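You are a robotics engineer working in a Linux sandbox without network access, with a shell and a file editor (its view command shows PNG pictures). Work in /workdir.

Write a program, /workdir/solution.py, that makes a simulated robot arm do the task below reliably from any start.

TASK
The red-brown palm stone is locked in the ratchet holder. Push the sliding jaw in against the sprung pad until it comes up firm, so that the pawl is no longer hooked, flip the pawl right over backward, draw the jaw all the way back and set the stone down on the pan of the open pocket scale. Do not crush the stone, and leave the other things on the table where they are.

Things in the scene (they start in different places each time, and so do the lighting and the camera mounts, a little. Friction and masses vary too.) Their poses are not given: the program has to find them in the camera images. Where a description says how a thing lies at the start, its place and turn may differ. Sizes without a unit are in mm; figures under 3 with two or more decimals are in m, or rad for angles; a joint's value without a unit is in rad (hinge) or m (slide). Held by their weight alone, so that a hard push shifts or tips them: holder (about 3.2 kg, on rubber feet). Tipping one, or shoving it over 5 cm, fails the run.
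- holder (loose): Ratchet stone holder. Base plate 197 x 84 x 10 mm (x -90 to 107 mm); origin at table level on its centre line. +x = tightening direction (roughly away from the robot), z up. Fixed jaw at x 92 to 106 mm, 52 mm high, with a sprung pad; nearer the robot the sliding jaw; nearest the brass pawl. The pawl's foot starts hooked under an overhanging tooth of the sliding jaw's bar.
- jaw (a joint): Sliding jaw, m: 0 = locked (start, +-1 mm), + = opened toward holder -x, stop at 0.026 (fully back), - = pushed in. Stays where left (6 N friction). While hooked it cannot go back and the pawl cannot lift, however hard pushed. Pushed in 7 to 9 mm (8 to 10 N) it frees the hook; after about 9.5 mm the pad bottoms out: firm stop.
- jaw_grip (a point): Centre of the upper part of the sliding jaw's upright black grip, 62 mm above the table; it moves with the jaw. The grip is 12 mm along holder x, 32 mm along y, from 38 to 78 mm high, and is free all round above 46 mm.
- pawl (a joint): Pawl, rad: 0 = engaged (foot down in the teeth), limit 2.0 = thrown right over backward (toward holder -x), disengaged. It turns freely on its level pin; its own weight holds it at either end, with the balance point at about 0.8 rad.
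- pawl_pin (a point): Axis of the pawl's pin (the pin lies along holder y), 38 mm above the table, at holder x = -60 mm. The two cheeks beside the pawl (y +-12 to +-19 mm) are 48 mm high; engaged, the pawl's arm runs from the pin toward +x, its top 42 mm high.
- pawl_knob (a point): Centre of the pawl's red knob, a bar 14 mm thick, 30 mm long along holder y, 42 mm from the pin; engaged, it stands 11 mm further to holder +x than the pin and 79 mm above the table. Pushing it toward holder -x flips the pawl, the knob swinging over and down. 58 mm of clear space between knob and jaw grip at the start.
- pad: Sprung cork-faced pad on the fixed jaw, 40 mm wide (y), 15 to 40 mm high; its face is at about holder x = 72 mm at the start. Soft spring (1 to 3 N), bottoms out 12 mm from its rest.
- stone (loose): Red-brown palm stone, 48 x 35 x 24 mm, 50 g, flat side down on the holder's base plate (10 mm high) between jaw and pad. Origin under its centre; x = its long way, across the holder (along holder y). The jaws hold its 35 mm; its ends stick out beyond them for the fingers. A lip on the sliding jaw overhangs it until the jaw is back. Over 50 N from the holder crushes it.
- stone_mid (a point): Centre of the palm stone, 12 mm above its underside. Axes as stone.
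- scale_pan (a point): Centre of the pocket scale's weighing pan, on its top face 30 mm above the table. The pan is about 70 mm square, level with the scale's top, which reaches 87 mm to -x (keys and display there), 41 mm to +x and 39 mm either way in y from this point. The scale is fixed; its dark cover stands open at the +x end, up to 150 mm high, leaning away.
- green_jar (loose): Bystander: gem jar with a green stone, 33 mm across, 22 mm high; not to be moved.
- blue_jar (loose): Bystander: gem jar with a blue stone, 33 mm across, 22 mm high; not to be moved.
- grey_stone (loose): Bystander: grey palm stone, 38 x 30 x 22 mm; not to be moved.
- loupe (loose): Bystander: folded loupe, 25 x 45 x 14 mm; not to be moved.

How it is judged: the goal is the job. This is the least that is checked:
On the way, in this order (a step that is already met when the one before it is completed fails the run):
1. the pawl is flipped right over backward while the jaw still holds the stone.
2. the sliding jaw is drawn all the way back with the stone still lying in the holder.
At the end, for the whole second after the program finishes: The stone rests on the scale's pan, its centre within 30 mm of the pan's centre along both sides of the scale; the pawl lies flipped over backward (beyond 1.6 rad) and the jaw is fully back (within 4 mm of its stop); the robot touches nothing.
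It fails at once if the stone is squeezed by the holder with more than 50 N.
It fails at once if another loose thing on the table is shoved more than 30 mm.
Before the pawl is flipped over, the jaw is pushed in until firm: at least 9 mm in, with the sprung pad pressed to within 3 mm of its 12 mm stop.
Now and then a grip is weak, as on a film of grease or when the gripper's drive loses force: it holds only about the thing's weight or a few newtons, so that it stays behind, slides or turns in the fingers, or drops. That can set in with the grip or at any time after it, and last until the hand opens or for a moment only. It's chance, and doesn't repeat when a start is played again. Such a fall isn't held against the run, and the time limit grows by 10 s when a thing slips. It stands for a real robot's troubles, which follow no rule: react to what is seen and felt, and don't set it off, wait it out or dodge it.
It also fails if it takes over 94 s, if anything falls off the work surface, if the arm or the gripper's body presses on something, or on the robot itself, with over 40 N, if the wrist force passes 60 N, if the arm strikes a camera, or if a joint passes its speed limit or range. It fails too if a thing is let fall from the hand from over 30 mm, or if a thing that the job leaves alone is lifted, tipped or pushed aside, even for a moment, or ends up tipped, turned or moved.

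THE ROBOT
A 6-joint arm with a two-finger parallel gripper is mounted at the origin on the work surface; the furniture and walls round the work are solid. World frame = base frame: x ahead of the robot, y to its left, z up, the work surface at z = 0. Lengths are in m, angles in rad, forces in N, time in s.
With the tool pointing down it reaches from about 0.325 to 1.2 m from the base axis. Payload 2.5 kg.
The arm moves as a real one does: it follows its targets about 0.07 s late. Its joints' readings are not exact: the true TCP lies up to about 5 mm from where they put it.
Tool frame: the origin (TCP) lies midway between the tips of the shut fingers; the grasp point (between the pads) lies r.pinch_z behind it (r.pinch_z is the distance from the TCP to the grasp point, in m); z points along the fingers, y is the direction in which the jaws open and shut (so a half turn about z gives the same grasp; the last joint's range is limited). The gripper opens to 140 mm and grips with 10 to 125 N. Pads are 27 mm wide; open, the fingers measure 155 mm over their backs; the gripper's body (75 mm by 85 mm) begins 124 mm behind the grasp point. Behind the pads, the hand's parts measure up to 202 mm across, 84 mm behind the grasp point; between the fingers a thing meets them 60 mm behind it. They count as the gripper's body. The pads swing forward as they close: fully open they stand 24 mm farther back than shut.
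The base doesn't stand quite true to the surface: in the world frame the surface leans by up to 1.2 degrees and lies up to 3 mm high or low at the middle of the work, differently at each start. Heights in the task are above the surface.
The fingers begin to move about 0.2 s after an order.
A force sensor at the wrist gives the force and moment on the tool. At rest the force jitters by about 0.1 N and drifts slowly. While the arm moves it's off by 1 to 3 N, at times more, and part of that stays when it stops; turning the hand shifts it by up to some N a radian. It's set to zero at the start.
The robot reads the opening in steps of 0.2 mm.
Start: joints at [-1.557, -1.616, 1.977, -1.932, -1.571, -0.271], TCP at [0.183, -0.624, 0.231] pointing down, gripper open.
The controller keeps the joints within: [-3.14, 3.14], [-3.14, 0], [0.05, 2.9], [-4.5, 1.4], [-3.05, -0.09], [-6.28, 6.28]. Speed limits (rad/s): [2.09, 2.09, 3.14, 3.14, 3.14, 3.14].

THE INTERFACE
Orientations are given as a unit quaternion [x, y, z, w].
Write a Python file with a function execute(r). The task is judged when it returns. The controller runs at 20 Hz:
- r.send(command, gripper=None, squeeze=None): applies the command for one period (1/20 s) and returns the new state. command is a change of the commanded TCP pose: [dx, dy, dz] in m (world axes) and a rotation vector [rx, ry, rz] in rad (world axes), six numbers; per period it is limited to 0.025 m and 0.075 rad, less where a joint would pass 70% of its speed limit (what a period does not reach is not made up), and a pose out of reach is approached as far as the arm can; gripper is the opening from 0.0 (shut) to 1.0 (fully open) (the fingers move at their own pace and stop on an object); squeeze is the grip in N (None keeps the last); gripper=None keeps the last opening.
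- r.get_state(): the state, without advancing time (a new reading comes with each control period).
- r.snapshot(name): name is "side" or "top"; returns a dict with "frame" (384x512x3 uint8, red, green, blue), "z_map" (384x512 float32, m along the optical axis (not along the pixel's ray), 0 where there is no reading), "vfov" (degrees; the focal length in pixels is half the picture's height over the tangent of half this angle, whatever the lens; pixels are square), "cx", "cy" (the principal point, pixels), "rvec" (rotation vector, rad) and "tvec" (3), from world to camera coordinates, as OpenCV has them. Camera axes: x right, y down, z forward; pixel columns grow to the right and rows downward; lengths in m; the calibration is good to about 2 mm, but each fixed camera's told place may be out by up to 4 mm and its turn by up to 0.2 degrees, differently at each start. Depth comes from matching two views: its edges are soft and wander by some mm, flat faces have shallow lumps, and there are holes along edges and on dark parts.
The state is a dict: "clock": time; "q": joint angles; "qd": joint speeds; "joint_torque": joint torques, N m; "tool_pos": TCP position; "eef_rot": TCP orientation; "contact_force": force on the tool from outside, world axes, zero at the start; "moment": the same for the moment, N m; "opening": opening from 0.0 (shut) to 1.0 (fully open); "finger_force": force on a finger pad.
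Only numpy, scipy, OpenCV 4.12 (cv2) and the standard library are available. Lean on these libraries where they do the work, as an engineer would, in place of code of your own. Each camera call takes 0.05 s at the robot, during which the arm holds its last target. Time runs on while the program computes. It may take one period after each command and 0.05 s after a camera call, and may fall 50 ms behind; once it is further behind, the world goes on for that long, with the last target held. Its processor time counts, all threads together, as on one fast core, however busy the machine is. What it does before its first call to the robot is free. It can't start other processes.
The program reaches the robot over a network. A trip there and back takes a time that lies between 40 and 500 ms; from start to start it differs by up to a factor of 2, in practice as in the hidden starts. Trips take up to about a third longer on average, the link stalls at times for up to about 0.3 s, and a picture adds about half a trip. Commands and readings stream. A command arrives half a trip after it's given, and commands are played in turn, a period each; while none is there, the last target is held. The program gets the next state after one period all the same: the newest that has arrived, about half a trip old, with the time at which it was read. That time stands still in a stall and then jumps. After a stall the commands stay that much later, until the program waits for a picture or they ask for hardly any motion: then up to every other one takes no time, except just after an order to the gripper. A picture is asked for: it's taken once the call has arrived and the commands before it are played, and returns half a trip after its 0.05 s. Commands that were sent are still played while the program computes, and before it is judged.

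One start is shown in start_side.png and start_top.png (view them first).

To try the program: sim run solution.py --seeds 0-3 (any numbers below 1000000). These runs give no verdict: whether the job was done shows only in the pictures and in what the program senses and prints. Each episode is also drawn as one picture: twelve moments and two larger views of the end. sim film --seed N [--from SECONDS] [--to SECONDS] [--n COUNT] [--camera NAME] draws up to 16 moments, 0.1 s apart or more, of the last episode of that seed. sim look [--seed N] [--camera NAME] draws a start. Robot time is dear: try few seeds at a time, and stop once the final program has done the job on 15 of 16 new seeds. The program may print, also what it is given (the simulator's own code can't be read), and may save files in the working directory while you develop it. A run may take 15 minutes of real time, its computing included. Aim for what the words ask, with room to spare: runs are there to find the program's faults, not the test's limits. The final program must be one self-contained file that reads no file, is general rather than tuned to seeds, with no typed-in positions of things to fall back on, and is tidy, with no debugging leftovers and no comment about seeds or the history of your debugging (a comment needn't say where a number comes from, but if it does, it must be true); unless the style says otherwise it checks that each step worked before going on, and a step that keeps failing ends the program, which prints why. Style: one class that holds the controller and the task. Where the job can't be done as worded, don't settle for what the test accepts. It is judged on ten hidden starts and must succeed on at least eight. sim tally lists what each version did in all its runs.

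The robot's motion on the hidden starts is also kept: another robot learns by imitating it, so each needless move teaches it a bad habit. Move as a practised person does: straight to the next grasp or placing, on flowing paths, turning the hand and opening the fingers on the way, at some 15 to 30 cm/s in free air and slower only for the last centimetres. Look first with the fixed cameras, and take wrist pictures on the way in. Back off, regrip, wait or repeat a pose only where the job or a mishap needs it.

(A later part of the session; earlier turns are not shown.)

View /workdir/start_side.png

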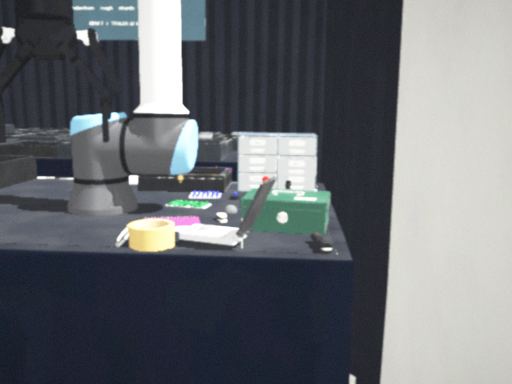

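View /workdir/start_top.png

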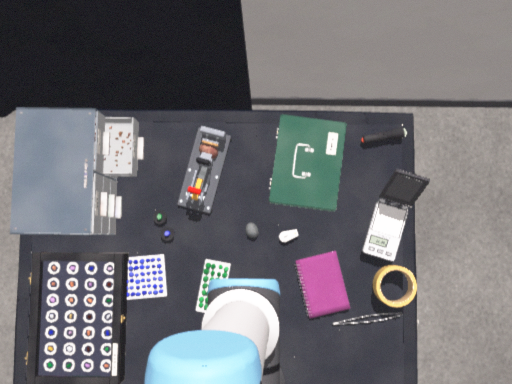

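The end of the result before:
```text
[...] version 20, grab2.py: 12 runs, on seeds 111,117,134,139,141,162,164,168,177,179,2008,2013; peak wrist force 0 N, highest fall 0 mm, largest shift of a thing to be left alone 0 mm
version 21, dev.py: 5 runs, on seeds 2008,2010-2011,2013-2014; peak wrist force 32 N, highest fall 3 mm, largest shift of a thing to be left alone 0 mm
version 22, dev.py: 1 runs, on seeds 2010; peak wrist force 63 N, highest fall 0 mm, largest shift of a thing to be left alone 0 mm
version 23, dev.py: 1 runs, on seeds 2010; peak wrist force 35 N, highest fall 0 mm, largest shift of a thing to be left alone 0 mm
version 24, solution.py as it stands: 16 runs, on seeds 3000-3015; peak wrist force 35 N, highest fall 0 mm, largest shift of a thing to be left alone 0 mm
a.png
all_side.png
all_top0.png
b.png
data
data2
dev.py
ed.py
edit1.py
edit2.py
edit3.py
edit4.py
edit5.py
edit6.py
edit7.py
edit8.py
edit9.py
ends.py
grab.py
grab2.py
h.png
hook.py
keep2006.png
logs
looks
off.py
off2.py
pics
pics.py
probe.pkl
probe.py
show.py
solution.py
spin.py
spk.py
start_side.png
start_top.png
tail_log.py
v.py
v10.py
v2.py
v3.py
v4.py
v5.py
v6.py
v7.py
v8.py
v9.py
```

```bash
cd /workdir; sim film --seed 3013 --from 13 --to 24.2 --n 16 --camera side; awk 'length>100' solution.py | wc -l; wc -l solution.py
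```

```bash
cd /workdir; sed -n 1,380p solution.py
```

```bash
cd /workdir; sed -n '381,$p' solution.py
```

```text
picture: /workdir/pics/part_7_3013.png
0
696 solution.py
```

```text
"""Free the palm stone from the ratchet holder and set it on the pocket scale.

The shut fingers push the jaw in, flip the pawl and hook the jaw back; the open
fingers then take the stone by its ends.  All poses are in the table frame (z is
the height above the work surface), in metres.
"""
from collections import deque

import cv2
import numpy as np
from scipy.optimize import least_squares
from scipy.spatial.transform import Rotation

DT = 0.05
UP = np.array([0.0, 0.0, 1.0])
TRIES = 3

# Motion
FAST, NEAR, SLOW = 0.28, 0.12, 0.04      # m/s: free air, among parts, last centimetres
ACCEL, TURN_RATE = 0.6, 0.9
TOUCH_FORCE, FIRM_FORCE, BUMP_FORCE = 3.0, 14.0, 22.0
LOOKOUT_RADIUS, LOOKOUT_HEIGHT = 0.55, 0.2

# Hand
FULL_OPENING, FINGER_HALF_WIDTH, FINGER_THICKNESS = 0.140, 0.0135, 0.0075
PAD_SWING = 0.024                        # the tips stand this far back when fully open
SQUEEZE = 16.0
WIDE_GAP, NARROW_GAP = 0.013, 0.009      # on each side of the stone before closing
TIP_HEIGHT = 0.0075                      # closed tips above the plate when going by sight

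# Holder, in its own frame
PLATE_HEIGHT = 0.010
KNOB_X, KNOB_HEIGHT, KNOB_RADIUS = -0.049, 0.079, 0.007     # pawl engaged
PUSH_X = 0.016 - FINGER_HALF_WIDTH       # TCP when touching the locked grip's near face
PULL_X = 0.028 + FINGER_HALF_WIDTH       # and its far face
JAW_IN, JAW_OUT, PAD_TRAVEL = 0.0095, 0.026, 0.012
STONE_LOCKED_X = 0.0545
OPEN_LIP_X = 0.020                       # edge of the lip with the jaw drawn back
POKE_HEIGHT, FLIP_HEIGHT, OVER_HEIGHT = 0.062, 0.066, 0.108
OPEN_HOLDER_PARTS = (                    # x from, x to, half width, height
    (-0.090, 0.107, 0.042, 0.012),       # plate with its screws
    (0.070, 0.092, 0.020, 0.040),        # pad
    (0.092, 0.106, 0.030, 0.052),        # fixed jaw
    (-0.040, OPEN_LIP_X, 0.016, 0.046),  # sliding jaw
    (-0.010, 0.002, 0.016, 0.078),       # its grip
    (-0.108, -0.050, 0.019, 0.048),      # cheeks and knob
    (-0.086, -0.064, 0.007, 0.088))      # pawl arm

# Stone and scale
STONE_LENGTH, STONE_WIDTH, STONE_HEIGHT = 0.048, 0.035, 0.024
SCALE_SIZE, PAN_OFFSET, PAN_HEIGHT = (0.128, 0.078), 0.023, 0.030
PAN_TOLERANCE = 0.020


class StoneJob:
    """Perception, motion control and the steps of the task."""

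    def __init__(self, robot):
        self.robot = robot
        self.state = robot.get_state()
        self.forces = deque([np.zeros(3)], maxlen=7)
        self.pos = self.rot = None           # commanded TCP pose
        self.home = self.last_tcp = None     # measured TCP at the start and a period ago

        self.level = Rotation.identity()     # table frame -> world frame
        self.surface = 0.0                   # height of the surface under the arm's base
        self.depth_scale = 1.0               # correction of the top camera's depth
        self.obstacles = self.ground = None  # points on the things about, and on all surfaces
        self.pan = self.scale_yaw = None

        self.holder = self.seen_holder = None    # origin as corrected by touch, and as seen
        self.holder_yaw = self.holder_axes = None
        self.jaw = 0.0                       # how far the jaw is open, as last felt
        self.stone_x = STONE_LOCKED_X

    # ------------------------------------------------------------------ the task

    def run(self):
        self.survey()
        self.open_holder()
        self.move_stone()

    def open_holder(self):
        """Push the jaw in, flip the pawl and draw the jaw back."""
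        for attempt in range(TRIES):
            self.push_jaw()
            if self.flip_pawl(FLIP_HEIGHT - 0.003 * attempt) and self.draw_jaw():
                return
        raise RuntimeError("the holder does not open")

    def push_jaw(self):
        """Go down between knob and grip and push the jaw to its firm stop."""
        ahead = self.holder_axes.apply([1, 0, 0])
        hand = self.hand_down(self.holder_yaw)
        already_in = self.jaw < -JAW_IN / 2
        touch_x = PUSH_X - self.jaw
        gap_x = (touch_x + KNOB_X + KNOB_RADIUS + FINGER_HALF_WIDTH) / 2
        ready_x = max(touch_x - (0.003 if already_in else 0.008), gap_x)
        legs = self.route(self.at_holder(gap_x, POKE_HEIGHT), hand, NEAR)
        self.move(legs + [(self.at_holder(ready_x, POKE_HEIGHT), SLOW, 0)], hand, opening=0.0)
        zero = self.steady_force
        if not already_in:
            if not self.touch(ahead, 0.030, speed=0.016, lead=0.007):
                raise RuntimeError("the fingers did not meet the jaw's grip")
            # The touch fixes the holder's place along x far better than the camera can.
            self.holder += ahead * (self.holder_x((self.tcp + self.last_tcp) / 2) - touch_x)
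            zero = self.steady_force
            soft = PUSH_X + JAW_IN - 0.001 - self.holder_x(self.pos)
            self.press(ahead, soft, zero, FIRM_FORCE, speed=0.014, lead=0.007, wait=False)
        firm = self.press(ahead, 0.012, zero, FIRM_FORCE, speed=0.005, lead=0.0025)
        self.jaw = PUSH_X - self.holder_x(self.tcp)
        if not firm or -self.jaw < JAW_IN - 0.002:
            raise RuntimeError("the jaw does not come up firm at the end of the pad's travel")
        self.stone_x = STONE_LOCKED_X - self.jaw - PAD_TRAVEL     # once the pad has sprung back
        print(f"jaw firm, {-1000 * self.jaw:.1f} mm in")

    def flip_pawl(self, height):
        """Sweep the knob over backward, rise clear of the pawl and go behind the grip."""
        behind = PULL_X - self.jaw + 0.006
        self.move([(self.at_holder(-0.020, height), NEAR, 0.01),
                   (self.at_holder(-0.078, height), 0.09, 0.016),
                   (self.at_holder(-0.078, OVER_HEIGHT + 0.004), NEAR, 0.016),
                   (self.at_holder(behind, OVER_HEIGHT - 0.004), 0.2, 0.022),
                   (self.at_holder(behind, POKE_HEIGHT + 0.002), NEAR, 0)])
        picture = self.robot.snapshot("side")
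        rows, cols = np.nonzero(self.knob_mask(picture))
        origin, rays = self.rays(picture, cols, rows)
        rays /= np.linalg.norm(rays, axis=1, keepdims=True)
        engaged = self.at_holder(KNOB_X, KNOB_HEIGHT)
        if np.sum(np.linalg.norm(np.cross(rays, engaged - origin), axis=1) < 0.022) >= 3:
            print("the pawl is still engaged")
            return False
        return True

    def draw_jaw(self):
        """Hook the jaw back to its stop.

        Its full travel proves that the pawl is off, also when the scale's cover has hidden
        the knob from the side camera.
        """
        # Sloping down makes the fingers' friction press the holder onto the table.
        back = self.holder_axes.apply([-0.995, 0, -0.1])
        self.hold(DT)
        zero = self.force
        free = self.holder_x(self.pos) - (PULL_X - JAW_OUT) - 0.0015
        stopped = (self.press(back, free, zero, FIRM_FORCE, speed=0.04, lead=0.02, wait=False)
                   or self.press(back, 0.010, zero, FIRM_FORCE - 3, speed=0.004, lead=0.003))
        if not stopped:
            raise RuntimeError("the jaw's back stop was not felt")
        self.jaw = PULL_X - self.holder_x(self.tcp)
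        print(f"jaw drawn back to {1000 * self.jaw:.1f} mm")
        if self.jaw > JAW_OUT - 0.0035:
            return True
        self.holder += (self.pos - self.tcp) * [1, 1, 0]     # dragged along by the overshoot
        self.move([(self.pos - 0.004 * back, SLOW, 0)])
        return False

    def move_stone(self):
        """Carry the stone to the pan, finding and taking it again if it slips."""
        base = self.at_holder(self.stone_x - 0.002, PLATE_HEIGHT)
        yaw = self.holder_yaw + np.pi / 2
        for attempt in range(TRIES + 1):
            offset = self.pick(base, yaw, from_jaw=attempt == 0)
            doubt = 0.005 if attempt == 0 else 0.011
            if offset is not None and self.place(offset, doubt) and self.seen_on_pan():
                return
            base, yaw = self.look_for_stone()
            if self.on_pan(base):
                return
        raise RuntimeError("the stone does not get onto the pan")

    def pick(self, base, yaw, from_jaw):
        """Grasp the stone lying at base; return the TCP's offset from base, or None."""
        hand, width, opening, room = self.choose_grasp(base, yaw, by_ends=from_jaw)
        axis = hand.apply(UP)
        lean = np.hypot(*axis[:2])
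        # A leaning hand or a fallen stone leaves too little slack in height to go by sight.
        feel = lean > 0.01 or not from_jaw
        if feel:
            goal = self.tcp_for(base, hand, opening, 0.0105 if from_jaw else 0.013)
        else:
            goal = self.tcp_for(base, hand, width, TIP_HEIGHT)
        speed, last_speed = (NEAR, 0.03) if room > 0.004 else (SLOW, 0.015)
        above = goal - axis * 0.012
        if from_jaw:
            corner = self.back_off(goal, hand, POKE_HEIGHT + 0.002)
            legs = [(corner, NEAR, 0.016), (above, speed, 0)]
        else:
            legs = self.route(above, hand, speed)
        self.move(legs + [(goal, last_speed, 0)], hand, opening)
        if feel:
            felt = self.feel_support(base, opening, at_edge=from_jaw)
            self.move([(self.tcp_for(felt, hand, width, 0.0015), SLOW, 0)])
            # The places assumed for plate and pan share their error, which then cancels.
            base = base if from_jaw else felt
        held = self.grip(opening)
        print(f"grasp leaning {np.degrees(lean):.0f} deg, {1000 * self.opening:.1f} mm wide")
        if not held:
            return None
        offset = self.pos - base
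        self.clear_lip(base, yaw)
        return offset

    def clear_lip(self, base, yaw):
        """Slide a stone that has spun in under the jaw's lip out from there before lifting."""
        x, y, z = self.holder_axes.inv().apply(base - self.holder)
        skew = yaw - self.holder_yaw
        near_end = x - np.hypot(STONE_LENGTH * np.cos(skew), STONE_WIDTH * np.sin(skew)) / 2
        slide = OPEN_LIP_X + 0.006 - near_end
        if abs(y) < 0.035 and z < 0.03 and 0 < slide < 0.025:
            print("sliding the stone out from under the lip")
            self.move([(self.pos + self.holder_axes.apply([slide, 0, 0.002]), SLOW, 0)])

    def feel_support(self, base, opening, at_edge):
        """Lower the open fingers onto what the stone lies on; return base as felt."""
        start, axis = self.pos, self.rot.apply(UP)
        lean = np.hypot(*axis[:2])
        speed, lead = (0.004, 0.0015) if lean > 0.1 else (0.003, 0.0009)   # two tips are stiffer
        touched = self.touch(axis, 0.0125 if at_edge else 0.020, speed, lead)
        if at_edge and not touched:
            print("the lower finger has missed the plate")
            inward = axis * [1, 1, 0] / lean * 0.007
            self.move([(start, SLOW, 0.002), (start + inward, SLOW, 0)])
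            base = base + inward
            touched = self.touch(axis, 0.018, speed, lead)
        if not touched:
            print("no support was felt beside the stone")
            return base
        return base + UP * (self.tcp - self.tcp_for(base, self.rot, opening, 0.0))[2]

    def grip(self, opening):
        """Close on the stone; return whether it is between the fingers."""
        zero = self.steady_force
        for _ in range(TRIES):
            self.close_fingers()
            if self.dropped():
                return False
            if (self.force - zero)[2] > FIRM_FORCE:
                print("the fingertips drag on the support")
                self.move([(self.pos + 0.002 * UP, SLOW, 0)])
            elif self.state["finger_force"] < SQUEEZE / 2:
                print("the grip is weak")
                self.hold(0.8, opening)
            else:
                break
        return True

    def place(self, offset, doubt):
        """Carry the stone to the pan and let it go there; return False if it fell on the way.

        doubt is the height above its expected rest from which it is lowered by feel.
        """
        across = self.rot.apply([0, 1, 0])
        turn = self.half_turn(self.scale_yaw + np.pi / 2 - np.arctan2(across[1], across[0]))
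        turn = Rotation.from_rotvec(turn * UP)
        hand, rest, held = turn * self.rot, self.pan + turn.apply(offset), self.opening

        def carry(gap, abort):
            legs = self.route(rest + (gap + 0.014) * UP, hand, NEAR, drop=0.03)
            return self.move(legs + [(rest + gap * UP, SLOW, 0)], hand, abort=abort)

        if not carry(doubt, lambda: abs(self.opening - held) > 0.0015):
            # If it has only shifted in the fingers, it may now hang lower.
            if self.dropped() or not carry(doubt + 0.009, self.dropped):
                print("the stone slipped out of the fingers")
                return False
        if self.touch(-UP, self.pos[2] - rest[2] + 0.004, speed=0.0035, lead=0.0011):
            self.step(self.pos + UP * min((self.tcp - self.pos)[2], 0.002))     # unload the pan
        self.hold(0.3, max(held, self.opening) + 2 * NARROW_GAP)
        self.move([(self.pos - hand.apply(UP) * 0.07, 0.18, 0)])
        return True

    def look_for_stone(self):
        """Swing the arm out of the top camera's way and find the stone."""
        bearing = np.arctan2(self.pos[1], self.pos[0])
        home = np.arctan2(self.home[1], self.home[0])
        for angle in (max(bearing - 0.45, home + 0.1), home):
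            spot = [LOOKOUT_RADIUS * np.cos(angle), LOOKOUT_RADIUS * np.sin(angle), LOOKOUT_HEIGHT]
            self.move(self.route(np.array(spot), self.rot, FAST, drop=0.0))
            stone = self.find_stone(self.corrected(self.robot.snapshot("top")))
            if stone:
                return stone
        raise RuntimeError("the stone is hidden or has left the table")

    def seen_on_pan(self):
        """Check from the side, where the arm does not hide the pan."""
        picture = self.robot.snapshot("side")
        cloud = self.cloud(picture)
        near = np.linalg.norm(cloud - self.pan, axis=2) < 0.08
        points = cloud[self.stone_mask(picture) & near]
        if len(points) < 20:
            return False
        face = np.median(points, axis=0)
        sight = face - self.rays(picture, 0, 0)[0]
        centre = face + sight / np.linalg.norm(sight) * 0.016
        return self.on_pan(centre - UP * STONE_HEIGHT / 2)

    def on_pan(self, base):
        offset = Rotation.from_rotvec(-self.scale_yaw * UP).apply(base - self.pan)
        print(f"stone seen at {np.round(1000 * offset)} mm from the pan's centre")
        return np.abs(offset).max() < PAN_TOLERANCE

    # ------------------------------------------------------------------ planning

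    def at_holder(self, x, z):
        return self.holder + self.holder_axes.apply([x, 0, z])

    def holder_x(self, point):
        return self.holder_axes.inv().apply(point - self.holder)[0]

    @staticmethod
    def half_turn(angle):
        return (angle + np.pi / 2) % np.pi - np.pi / 2

    def hand_down(self, yaw, roll=0.0):
        """Fingers down, closing across yaw, by the smaller of the two possible turns."""
        ahead = self.rot.apply([1, 0, 0])
        now = np.arctan2(ahead[1], ahead[0])
        return Rotation.from_euler("ZX", [now + self.half_turn(yaw - now), np.pi + roll])

    @staticmethod
    def back_off(point, hand, height):
        """The point at the given height on the hand's axis through point."""
        axis = hand.apply(UP)
        return point + axis * (height - point[2]) / axis[2]

    def route(self, goal, hand, end_speed, drop=0.045):
        """Legs that rise, cross just above whatever is in the way and descend to goal."""
        start, line = self.pos[:2], goal[:2] - self.pos[:2]
        if np.linalg.norm(line) < 0.015:
            return [(goal, end_speed, 0.006)]
        xy, heights = self.obstacles[:, :2], self.obstacles[:, 2]
        along = np.clip((xy - start) @ line / (line @ line), 0, 1)
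        aside = np.linalg.norm(xy - start - along[:, None] * line, axis=1)
        top = max(heights[aside < 0.048].max(initial=0) + 0.030,
                  heights[aside < 0.080].max(initial=0) - 0.040, OVER_HEIGHT, goal[2] + drop)
        legs = [(self.back_off(goal, hand, top), FAST, 0.05)]
        if top > goal[2]:
            legs.append((goal, end_speed, 0.006))
        if self.pos[2] < top - 0.001:
            legs.insert(0, (self.back_off(self.pos, self.rot, top), 0.18, 0.05))
        return legs

    @staticmethod
    def tcp_for(base, hand, opening, height):
        """TCP that centres the stone between the fingers, the lower one's tip at height."""
        axis = hand.apply(UP)
        dip = ((opening / 2 + FINGER_THICKNESS) * np.hypot(*axis[:2])
               - PAD_SWING * (opening / FULL_OPENING) ** 2.4)
        return base + UP * STONE_HEIGHT / 2 + axis * (height + dip - STONE_HEIGHT / 2) / axis[2]

    def choose_grasp(self, base, yaw, by_ends):
        """The plainest grasp with room for the hand: (rotation, width, opening, room)."""
        points = np.vstack([self.obstacles, self.holder_parts()])
        points = points[(np.linalg.norm(points[:, :2] - base[:2], axis=1) < 0.13)
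                        & (points[:, 2] > base[2] + 0.011)]
        rolls = np.radians([0, 7, -7, 11, -11, 14, -14])
        options = []
        for skew in np.radians([90] if by_ends else [0, 20, -20, 90, 75, -75]):
            width = np.hypot(STONE_WIDTH * np.cos(skew), STONE_LENGTH * np.sin(skew))
            for roll, gap in [(0.0, WIDE_GAP)] + [(roll, NARROW_GAP) for roll in rolls]:
                hand, opening = self.hand_down(yaw + skew, roll), width + 2 * gap
                room = self.room(self.tcp_for(base, hand, opening, 0.004), hand, opening, points)
                cost = (60 * max(0.008 - room, 0) + abs(roll) + 0.2 * abs(np.sin(2 * skew))
                        + width - gap)
                options.append((cost, hand, width, opening, room))
        _, hand, width, opening, room = min(options, key=lambda option: option[0])
        if room < -0.010:
            raise RuntimeError("there is no room for the hand at the stone")
        return hand, width, opening, room

    @staticmethod
    def room(tcp, hand, opening, points):
        """Signed distance from the points to the hand, swept back along its axis."""
        x, y, z = hand.inv().apply(points - tcp).T
        half = opening / 2
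        least = np.inf
        for thickness, inner, outer, start in ((FINGER_HALF_WIDTH, half, half + 0.008, 0.003),
                                               (FINGER_HALF_WIDTH, half, half + 0.013, 0.034),
                                               (0.019, -np.inf, half + 0.031, 0.072),
```

```text
                                               (0.040, -np.inf, 0.068, 0.140)):
            gaps = np.array([abs(x) - thickness, np.maximum(inner - abs(y), abs(y) - outer),
                             start + z])
            distance = np.linalg.norm(np.maximum(gaps, 0), axis=0) + np.minimum(gaps.max(0), 0)
            least = min(least, distance.min(initial=np.inf))
        return least

    def holder_parts(self):
        """Points on the top faces of the opened holder, too fine for the depth map."""
        points = [(x, y, height) for x0, x1, half, height in OPEN_HOLDER_PARTS
                  for x in np.linspace(x0, x1, 2 + int((x1 - x0) / 0.006))
                  for y in np.linspace(-half, half, 2 + int(2 * half / 0.006))]
        return self.holder + self.holder_axes.apply(points)

    # ------------------------------------------------------------------ control

    @property
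    def tcp(self):
        return self.level.inv().apply(self.state["tool_pos"]) - UP * self.surface

    @property
    def force(self):
        return self.level.inv().apply(self.state["contact_force"])

    @property
    def steady_force(self):
        """The recent force with the sensor's spikes taken out."""
        return np.median(self.forces, axis=0)

    @property
    def opening(self):
        return self.state["opening"] * FULL_OPENING

    def dropped(self):
        return self.opening < 0.7 * STONE_HEIGHT

    def step(self, pos, rot=None, opening=None):
        """Command a pose for one period."""
        rot = self.rot if rot is None else rot
        change = self.level.apply([pos - self.pos, (rot * self.rot.inv()).as_rotvec()])
        gripper = None if opening is None else opening / FULL_OPENING
        self.last_tcp = self.tcp
        self.state = self.robot.send(change.ravel(), gripper=gripper, squeeze=SQUEEZE)
        self.pos, self.rot = pos, rot
        self.forces.append(self.force)

    def hold(self, seconds, opening=None):
        for _ in range(round(seconds / DT)):
            self.step(self.pos, opening=opening)

    def close_fingers(self):
        """Close until the fingers have moved and stand still again."""
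        before, widths = self.opening, []
        for _ in range(40):
            clock = self.state["clock"]
            self.step(self.pos, opening=0.0)
            if self.state["clock"] > clock:
                widths.append(self.opening)
            if len(widths) >= 3 and widths[-1] < before - 0.003 and np.ptp(widths[-3:]) < 0.0005:
                return

    def move(self, legs, rot=None, opening=None, abort=None):
        """Follow legs (end point, speed, corner radius) in one flowing move.

        The hand turns to rot on the way.  Returns False if abort() cut the move short.
        """
        first = self.rot
        turn = np.zeros(3) if rot is None else (rot * first.inv()).as_rotvec()
        points, turned, times = self.time_path(legs, np.linalg.norm(turn))
        time, pace = 0.0, 1.0
        tick = times[-1] / np.ceil(times[-1] / DT)
        while time < times[-1] - 1e-9 and pace > 0:
            time += tick * pace
            pos = np.array([np.interp(time, times, values) for values in points.T])
            self.step(pos, Rotation.from_rotvec(turn * np.interp(time, times, turned)) * first,
                      opening)
            if time > 1 and np.linalg.norm(self.steady_force) > BUMP_FORCE:
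                raise RuntimeError("the hand ran into something")
            if pace < 1 or (abort and abort()):
                pace -= 0.125
        return pace == 1

    def time_path(self, legs, angle):
        """Round the corners and time the path: (points, share of the turn done, times)."""
        corners = np.array([self.pos] + [leg[0] for leg in legs])
        lengths = np.maximum(np.linalg.norm(np.diff(corners, axis=0), axis=1), 1e-9)
        if lengths.sum() < 1e-4:
            return corners[[0, -1]], np.array([0.0, 1.0]), np.array([0.0, DT])
        points, speeds = [corners[:1]], [[0.0]]
        u = np.linspace(0, 1, 25)[1:, None]
        for i, (end, speed, radius) in enumerate(legs):
            last = i == len(legs) - 1
            begin = points[-1][-1]
            cut = 0 if last else min(radius / lengths[i], 0.75 if i == 0 else 0.45)
            entry = end + (corners[i] - end) * cut
            if np.linalg.norm(entry - begin) > 1e-6:
                points.append(begin + (entry - begin) * (1 - np.cos(np.pi * u)) / 2)
                speeds.append(np.full(len(u), speed))
            if cut:
                leave = end + (corners[i + 2] - end) * min(radius / lengths[i + 1], 0.55)
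                points.append((1 - u) ** 2 * entry + 2 * u * (1 - u) * end + u ** 2 * leave)
                speeds.append(np.interp(u[:, 0], [0, 1], [speed, legs[i + 1][1]]))
        points, speeds = np.vstack(points), np.concatenate(speeds)
        steps = np.diff(points, axis=0)
        ds = np.maximum(np.linalg.norm(steps, axis=1), 1e-9)
        s = np.append(0, np.cumsum(ds))
        bend = np.linalg.norm(np.diff(steps / ds[:, None], axis=0), axis=1) * 2 / (ds[1:] + ds[:-1])
        speeds[1:-1] = np.minimum(speeds[1:-1], np.sqrt(ACCEL / np.maximum(bend, 1e-6)))
        speeds[-1] = 0.0

        # The turn is made while crossing, not while rising or descending among things.
        longest = np.argmax(np.linalg.norm(np.diff(corners[:, :2], axis=0), axis=1))
        begin, end = s[[np.argmin(np.linalg.norm(points - corner, axis=1))
                        for corner in corners[longest:longest + 2]]]
        phase = np.clip((s - begin) / max(end - begin, 1e-6), 0, 1)
        turned = (1 - np.cos(np.pi * phase)) / 2
        speeds = np.minimum(speeds, TURN_RATE / np.maximum(angle * np.gradient(turned, s), 1e-6))

        reach = 2 * ACCEL * s
        speeds = np.sqrt(np.maximum(np.minimum(
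            np.minimum.accumulate(speeds ** 2 - reach) + reach,
            np.minimum.accumulate((speeds ** 2 + reach)[::-1])[::-1] - reach), 0))
        return points, turned, np.append(0, np.cumsum(2 * ds / (speeds[1:] + speeds[:-1])))

    def touch(self, direction, reach, speed, lead):
        """Advance up to reach until the force jumps; return whether it did."""
        return self.press(direction, reach, self.steady_force, 2 * TOUCH_FORCE, speed, lead,
                          jump=TOUCH_FORCE)

    def press(self, direction, reach, zero, limit, speed, lead, jump=np.inf, wait=True):
        """Advance up to reach until the resisting force passes limit; return whether it did.

        The target never runs more than lead ahead of the last reading, which bounds the
        force on meeting something stiff however late the readings come.
        """
        start, sent, patience = self.pos, 0.0, 20 if wait else 0
        for _ in range(round((4 * abs(reach) / speed + 2) / DT)):
            done = (self.tcp - start) @ direction
            # Readings that still come from the faster move before may hold spikes.
            force = self.force if done > -0.002 else self.steady_force
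            if (zero - force) @ direction > limit or (self.steady_force - force) @ direction > jump:
                return True
            if sent >= reach:
                if patience == 0:
                    break
                patience -= 1
            sent = max(sent, min(sent + speed * DT, reach, max(done, 0) + lead))
            self.step(start + direction * sent)
        return False

    # ------------------------------------------------------------------ perception

    def survey(self):
        """Find the table, the holder, the scale and the obstacles in the top view."""
        for _ in range(TRIES):
            picture = self.robot.snapshot("top")
            self.fit_table(picture)
            picture = self.corrected(picture)
            if self.find_holder(picture) and self.find_scale(picture):
                break
        else:
            raise RuntimeError("the holder or the scale is not to be seen")
        self.map_obstacles(picture)
        self.seen_holder = self.holder.copy()
        self.pos = self.home = self.tcp
        self.rot = self.level.inv() * Rotation.from_quat(self.state["eef_rot"])

    def fit_table(self, picture):
        """Take the table's lean from the depth map, and the map's scale from the table.

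        In the middle of the view the surface is within a few mm of the world's z = 0,
        which is closer than the depth map can tell.
        """
        self.level, self.surface = Rotation.identity(), 0.0
        camera, ray = self.rays(picture, picture["cx"], picture["cy"])
        middle = camera - ray * camera[2] / ray[2]
        points = self.cloud(picture)[::5, ::5] - middle
        dark = picture["frame"][::5, ::5].max(axis=2) < 130
        points = points[dark & (np.abs(points[..., 2]) < 0.03)]
        terms = np.column_stack([points[:, :2], np.ones(len(points))])
        a, b, c = least_squares(lambda plane: terms @ plane - points[:, 2], np.zeros(3),
                                jac=lambda plane: terms.copy(), loss="cauchy", f_scale=0.003).x
        self.level = Rotation.from_rotvec([b, -a, 0.0])
        self.surface = self.level.inv().apply(middle)[2]
        self.depth_scale = camera[2] / (camera[2] - c)

    def corrected(self, picture):
        return {**picture, "z_map": picture["z_map"] * self.depth_scale}

    def find_holder(self, picture):
        """Holder pose from its red knob and the two ends of the stone."""
        knob = self.largest(self.knob_mask(picture))
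        stone = self.largest(self.stone_mask(picture))
        if knob.sum() < 25 or stone.sum() < 60:
            return False
        knob = self.on_plane(picture, knob, KNOB_HEIGHT).mean(axis=0)
        stone = self.on_plane(picture, stone, PLATE_HEIGHT + STONE_HEIGHT / 2) - knob
        ahead = stone.mean(axis=0)
        distance = np.linalg.norm(ahead)
        ends = np.percentile(stone @ [-ahead[1], ahead[0]] / distance, [2, 98])
        self.holder_yaw = np.arctan2(ahead[1], ahead[0]) + ends.mean() / distance
        self.holder_axes = Rotation.from_rotvec(self.holder_yaw * UP)
        self.holder = np.append(knob, 0) - self.holder_axes.apply([KNOB_X, 0, 0])
        return abs(distance - (STONE_LOCKED_X - KNOB_X)) < 0.015

    def find_scale(self, picture):
        """Pan centre from the scale's pale top; its cover marks the +x end."""
        cloud = self.cloud(picture)
        level = (np.abs(cloud[..., 2] - PAN_HEIGHT) < 0.013).astype(np.uint8)
        level = cv2.dilate(level, np.ones((7, 7)))
        pale = cv2.inRange(cv2.cvtColor(picture["frame"], cv2.COLOR_RGB2HSV),
                           (0, 0, 135), (180, 70, 255))
        mask = cv2.morphologyEx(pale * level, cv2.MORPH_CLOSE, np.ones((3, 3)))
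        mask = cv2.morphologyEx(mask, cv2.MORPH_OPEN, np.ones((7, 7)))
        count, labels, stats, _ = cv2.connectedComponentsWithStats(mask)
        options = []
        for label in range(1, count):
            if stats[label, cv2.CC_STAT_AREA] > 600:
                outline = self.on_plane(picture, labels == label, PAN_HEIGHT)
                centre, size, angle = cv2.minAreaRect(outline.astype(np.float32))
                yaw = np.radians(angle + (90 if size[1] > size[0] else 0))
                misfit = np.abs(np.sort(size)[::-1] - SCALE_SIZE).max()
                # In bright light the holder looks just as pale and about as large.
                if not self.in_holder(np.append(centre, 0.0)):
                    options.append((misfit, np.array(centre), yaw))
        if not options:
            return False
        misfit, centre, yaw = min(options, key=lambda option: option[0])
        ahead = np.array([np.cos(yaw), np.sin(yaw)])
        tall = cloud[cloud[..., 2] > 0.06][:, :2]
        front, rear = (np.sum(np.linalg.norm(tall - centre - reach * ahead, axis=1) < 0.03)
                       for reach in (0.1, -0.1))
        if rear > front:
            ahead, yaw = -ahead, yaw + np.pi
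        self.pan, self.scale_yaw = np.append(centre + PAN_OFFSET * ahead, PAN_HEIGHT), yaw
        return misfit < 0.02 and max(front, rear) > 100

    def map_obstacles(self, picture):
        """Everything on the table but holder and arm, grown to make up for soft depth edges."""
        depth = np.where(picture["z_map"] > 0, picture["z_map"], 9).astype(np.float32)
        depth = cv2.erode(cv2.medianBlur(depth, 3), np.ones((5, 5)))
        points = self.cloud({**picture, "z_map": depth})[::2, ::2].reshape(-1, 3)
        points = points[(points[:, 2] > 0.011) & (points[:, 2] < 0.23)
                        & (np.hypot(points[:, 0], points[:, 1]) > 0.3)]
        self.obstacles = points[~self.in_holder(points)]
        points = self.cloud(picture)[::2, ::2].reshape(-1, 3)
        points = points[np.isfinite(points[:, 2])]
        self.ground = points[~self.in_holder(points)]

    def in_holder(self, points):
        x, y, z = self.holder_axes.inv().apply(points - self.holder).T
        return ((x > -0.1) & (x < 0.12) & (np.abs(y) < 0.052)
                & (z < np.where(np.abs(y) < 0.028, 0.1, 0.062)))

    def find_stone(self, picture):
        """(Point under the stone's centre, direction of its length), or None if hidden."""
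        heights = self.cloud(picture)[..., 2]
        mask = self.largest(self.stone_mask(picture))
        rim = cv2.dilate(mask.astype(np.uint8), np.ones((13, 13))) > 0
        if np.isfinite(heights[mask]).sum() < 100 or np.any(heights[rim] > 0.9 * LOOKOUT_HEIGHT):
            return None
        support = max(np.nanpercentile(heights[mask], 75) - 0.9 * STONE_HEIGHT, 0.0)
        outline = self.on_plane(picture, mask, support + STONE_HEIGHT / 2)
        centre = outline.mean(axis=0)
        before = self.ground[np.linalg.norm(self.ground[:, :2] - centre, axis=1) < 0.012, 2]
        if self.in_holder(np.append(centre, 0.0)):
            support = max(support, PLATE_HEIGHT)
        elif len(before):
            support = max(support, min(np.median(before), support + 0.008))
        length = np.linalg.eigh(np.cov(outline.T))[1][:, 1]
        base = np.append(centre, support) + self.holder - self.seen_holder
        return base, np.arctan2(length[1], length[0])

    @staticmethod
    def knob_mask(picture):
        hue, saturation, value = cv2.split(cv2.cvtColor(picture["frame"], cv2.COLOR_RGB2HSV))
        return ((hue <= 7) | (hue >= 173)) & (saturation > 150) & (value > 110)

    def stone_mask(self, picture):
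        hsv = cv2.cvtColor(picture["frame"], cv2.COLOR_RGB2HSV)
        mask = cv2.inRange(hsv, (0, 60, 70), (12, 150, 255))
        heights = self.cloud(picture)[..., 2]
        mask[(heights < -0.04) | (heights > 0.17)] = 0     # floor and walls in warm light
        return cv2.morphologyEx(mask, cv2.MORPH_OPEN, np.ones((3, 3))) > 0

    @staticmethod
    def largest(mask):
        count, labels, stats, _ = cv2.connectedComponentsWithStats(mask.astype(np.uint8))
        return mask if count < 2 else labels == 1 + np.argmax(stats[1:, cv2.CC_STAT_AREA])

    def rays(self, picture, cols, rows):
        """Camera position and the pixels' rays, scaled to unit depth."""
        focal = picture["frame"].shape[0] / 2 / np.tan(np.radians(picture["vfov"]) / 2)
        to_table = (Rotation.from_rotvec(picture["rvec"]) * self.level).as_matrix()
        rays = np.stack([(cols - picture["cx"]) / focal, (rows - picture["cy"]) / focal,
                         np.ones(np.shape(cols))], axis=-1)
        return -picture["tvec"] @ to_table - UP * self.surface, rays @ to_table

    def cloud(self, picture):
        depth = np.where(picture["z_map"] > 0, picture["z_map"], np.nan)
        rows, cols = np.indices(depth.shape)
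        origin, rays = self.rays(picture, cols, rows)
        return origin + rays * depth[..., None]

    def on_plane(self, picture, mask, height):
        """x, y of the masked pixels, taken to lie at the given height."""
        rows, cols = np.nonzero(mask)
        origin, rays = self.rays(picture, cols, rows)
        return (origin + rays * (height - origin[2]) / rays[:, 2:])[:, :2]


def execute(r):
    try:
        StoneJob(r).run()
    except RuntimeError as reason:
        print(f"stopped: {reason}")
```

View /workdir/pics/part_7_3013.png

```bash
cd /workdir; sim film --seed 3013 --from 0 --to 24.2 --n 6 --camera top; ls pics | grep 3013
```

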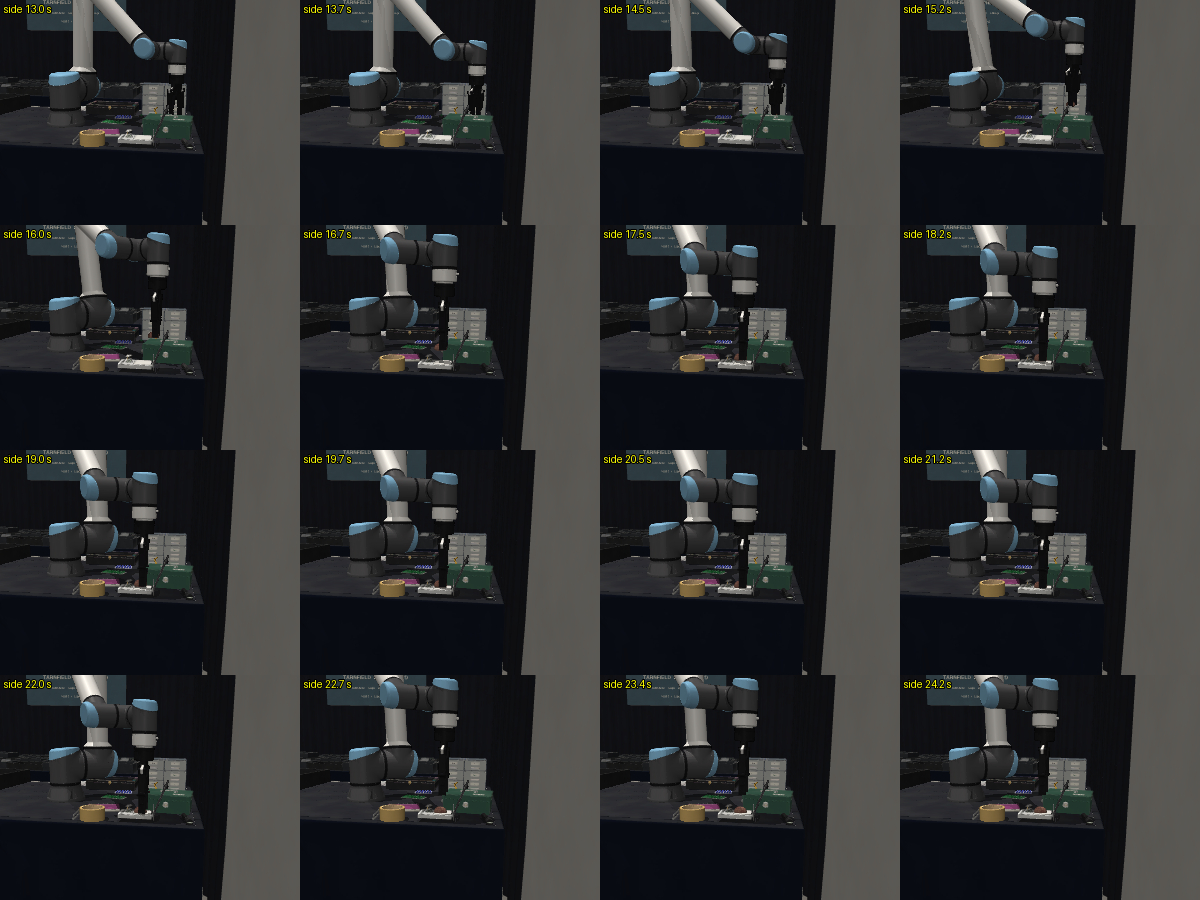

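```text
picture: /workdir/pics/part_8_3013.png
film_86_3013.png
part_7_3013.png
part_8_3013.png
```

```bash
cd /workdir; sim film --seed 3013 --from 15 --to 22.6 --n 4 --camera side; python3 - <<'E'
import cv2,glob,os,numpy as np
f=max(glob.glob('pics/part_*_3013.png'),key=os.path.getmtime); print(f, cv2.imread(f).shape)
im=cv2.imread('pics/part_7_3013.png')
t=[]
for i in range(3,15):
    r,c=divmod(i,4)
    t.append(cv2.resize(im[r*225+85:r*225+155,c*300+110:c*300+190],None,fx=5,fy=5,interpolation=cv2.INTER_CUBIC))
o=np.vstack([np.hstack(t[k:k+4]) for k in (0,4,8)])
cv2.imwrite('b.png',cv2.convertScaleAbs(o,alpha=1.8))
E
```

View /workdir/b.png

```text
picture: /workdir/pics/part_9_3013.png
pics/part_9_3013.png (900, 1200, 3)
```

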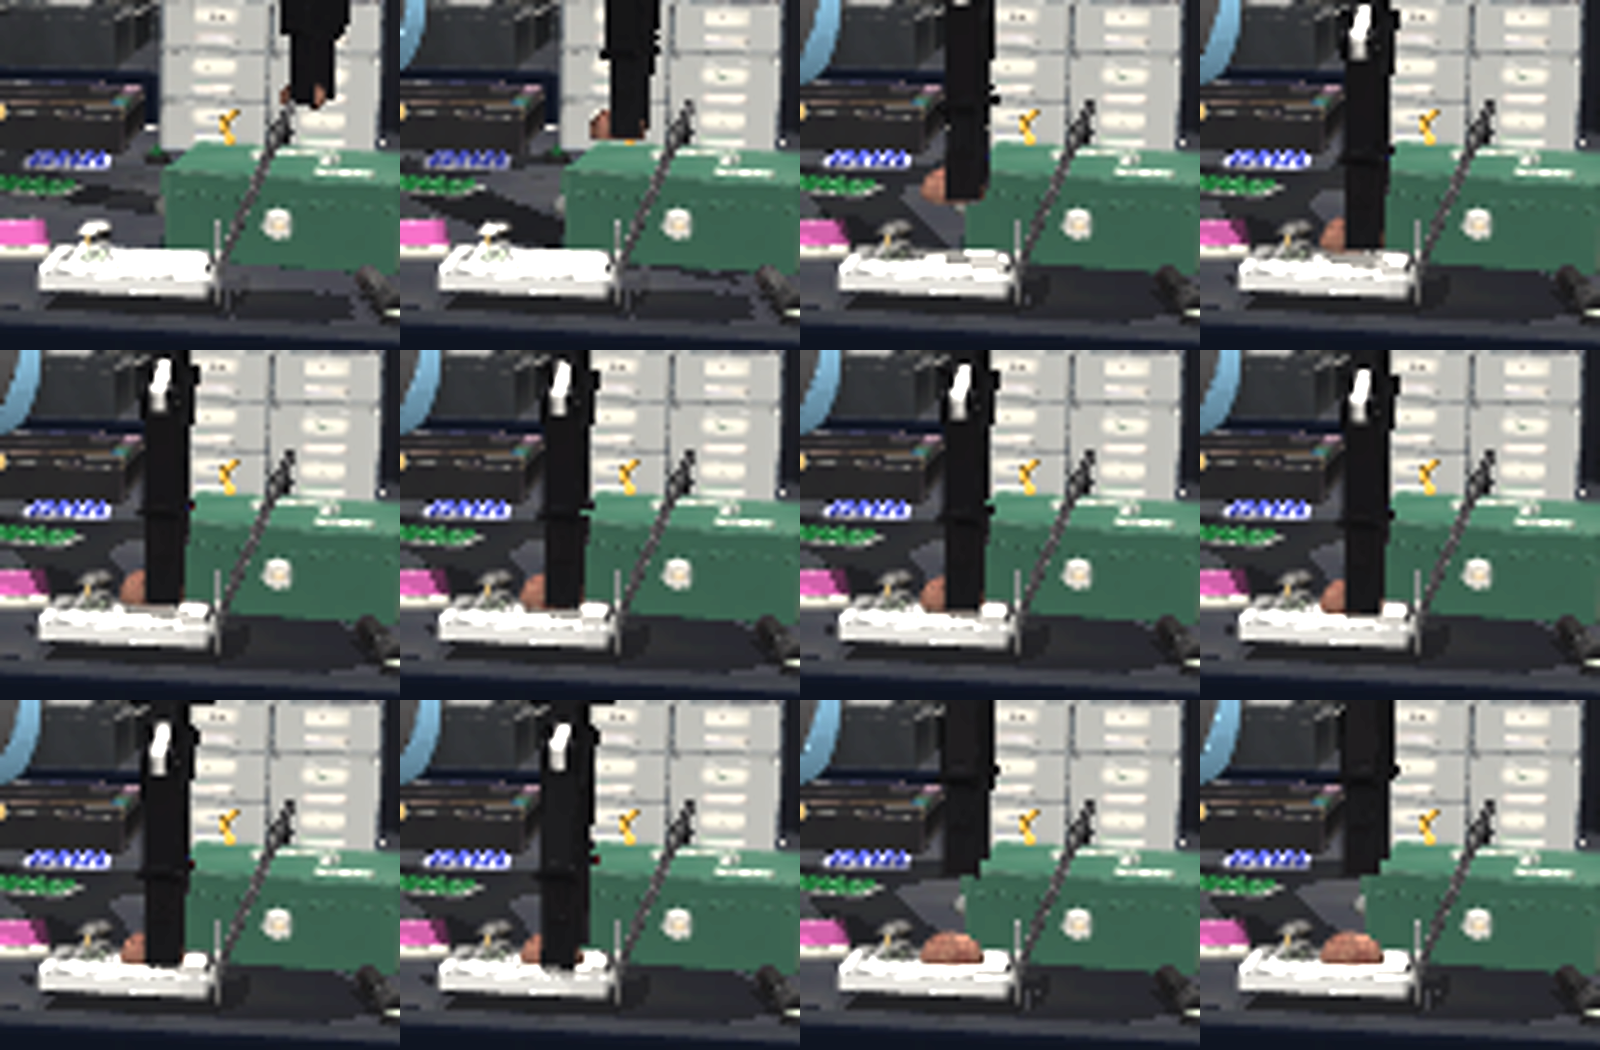

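```bash
cd /workdir; mkdir -p dev_aids; mv a.png b.png h.png all_side.png all_top0.png keep2006.png data data2 dev.py ed.py edit?.py ends.py grab.py grab2.py hook.py off.py off2.py pics.py probe.pkl probe.py show.py spin.py spk.py tail_log.py v.py v[0-9]*.py dev_aids/; ls; sim tally | tail -1
```

```text
dev_aids
logs
looks
pics
solution.py
start_side.png
start_top.png
version 24, solution.py as it stands: 16 runs, on seeds 3000-3015; peak wrist force 35 N, highest fall 0 mm, largest shift of a thing to be left alone 0 mm
```

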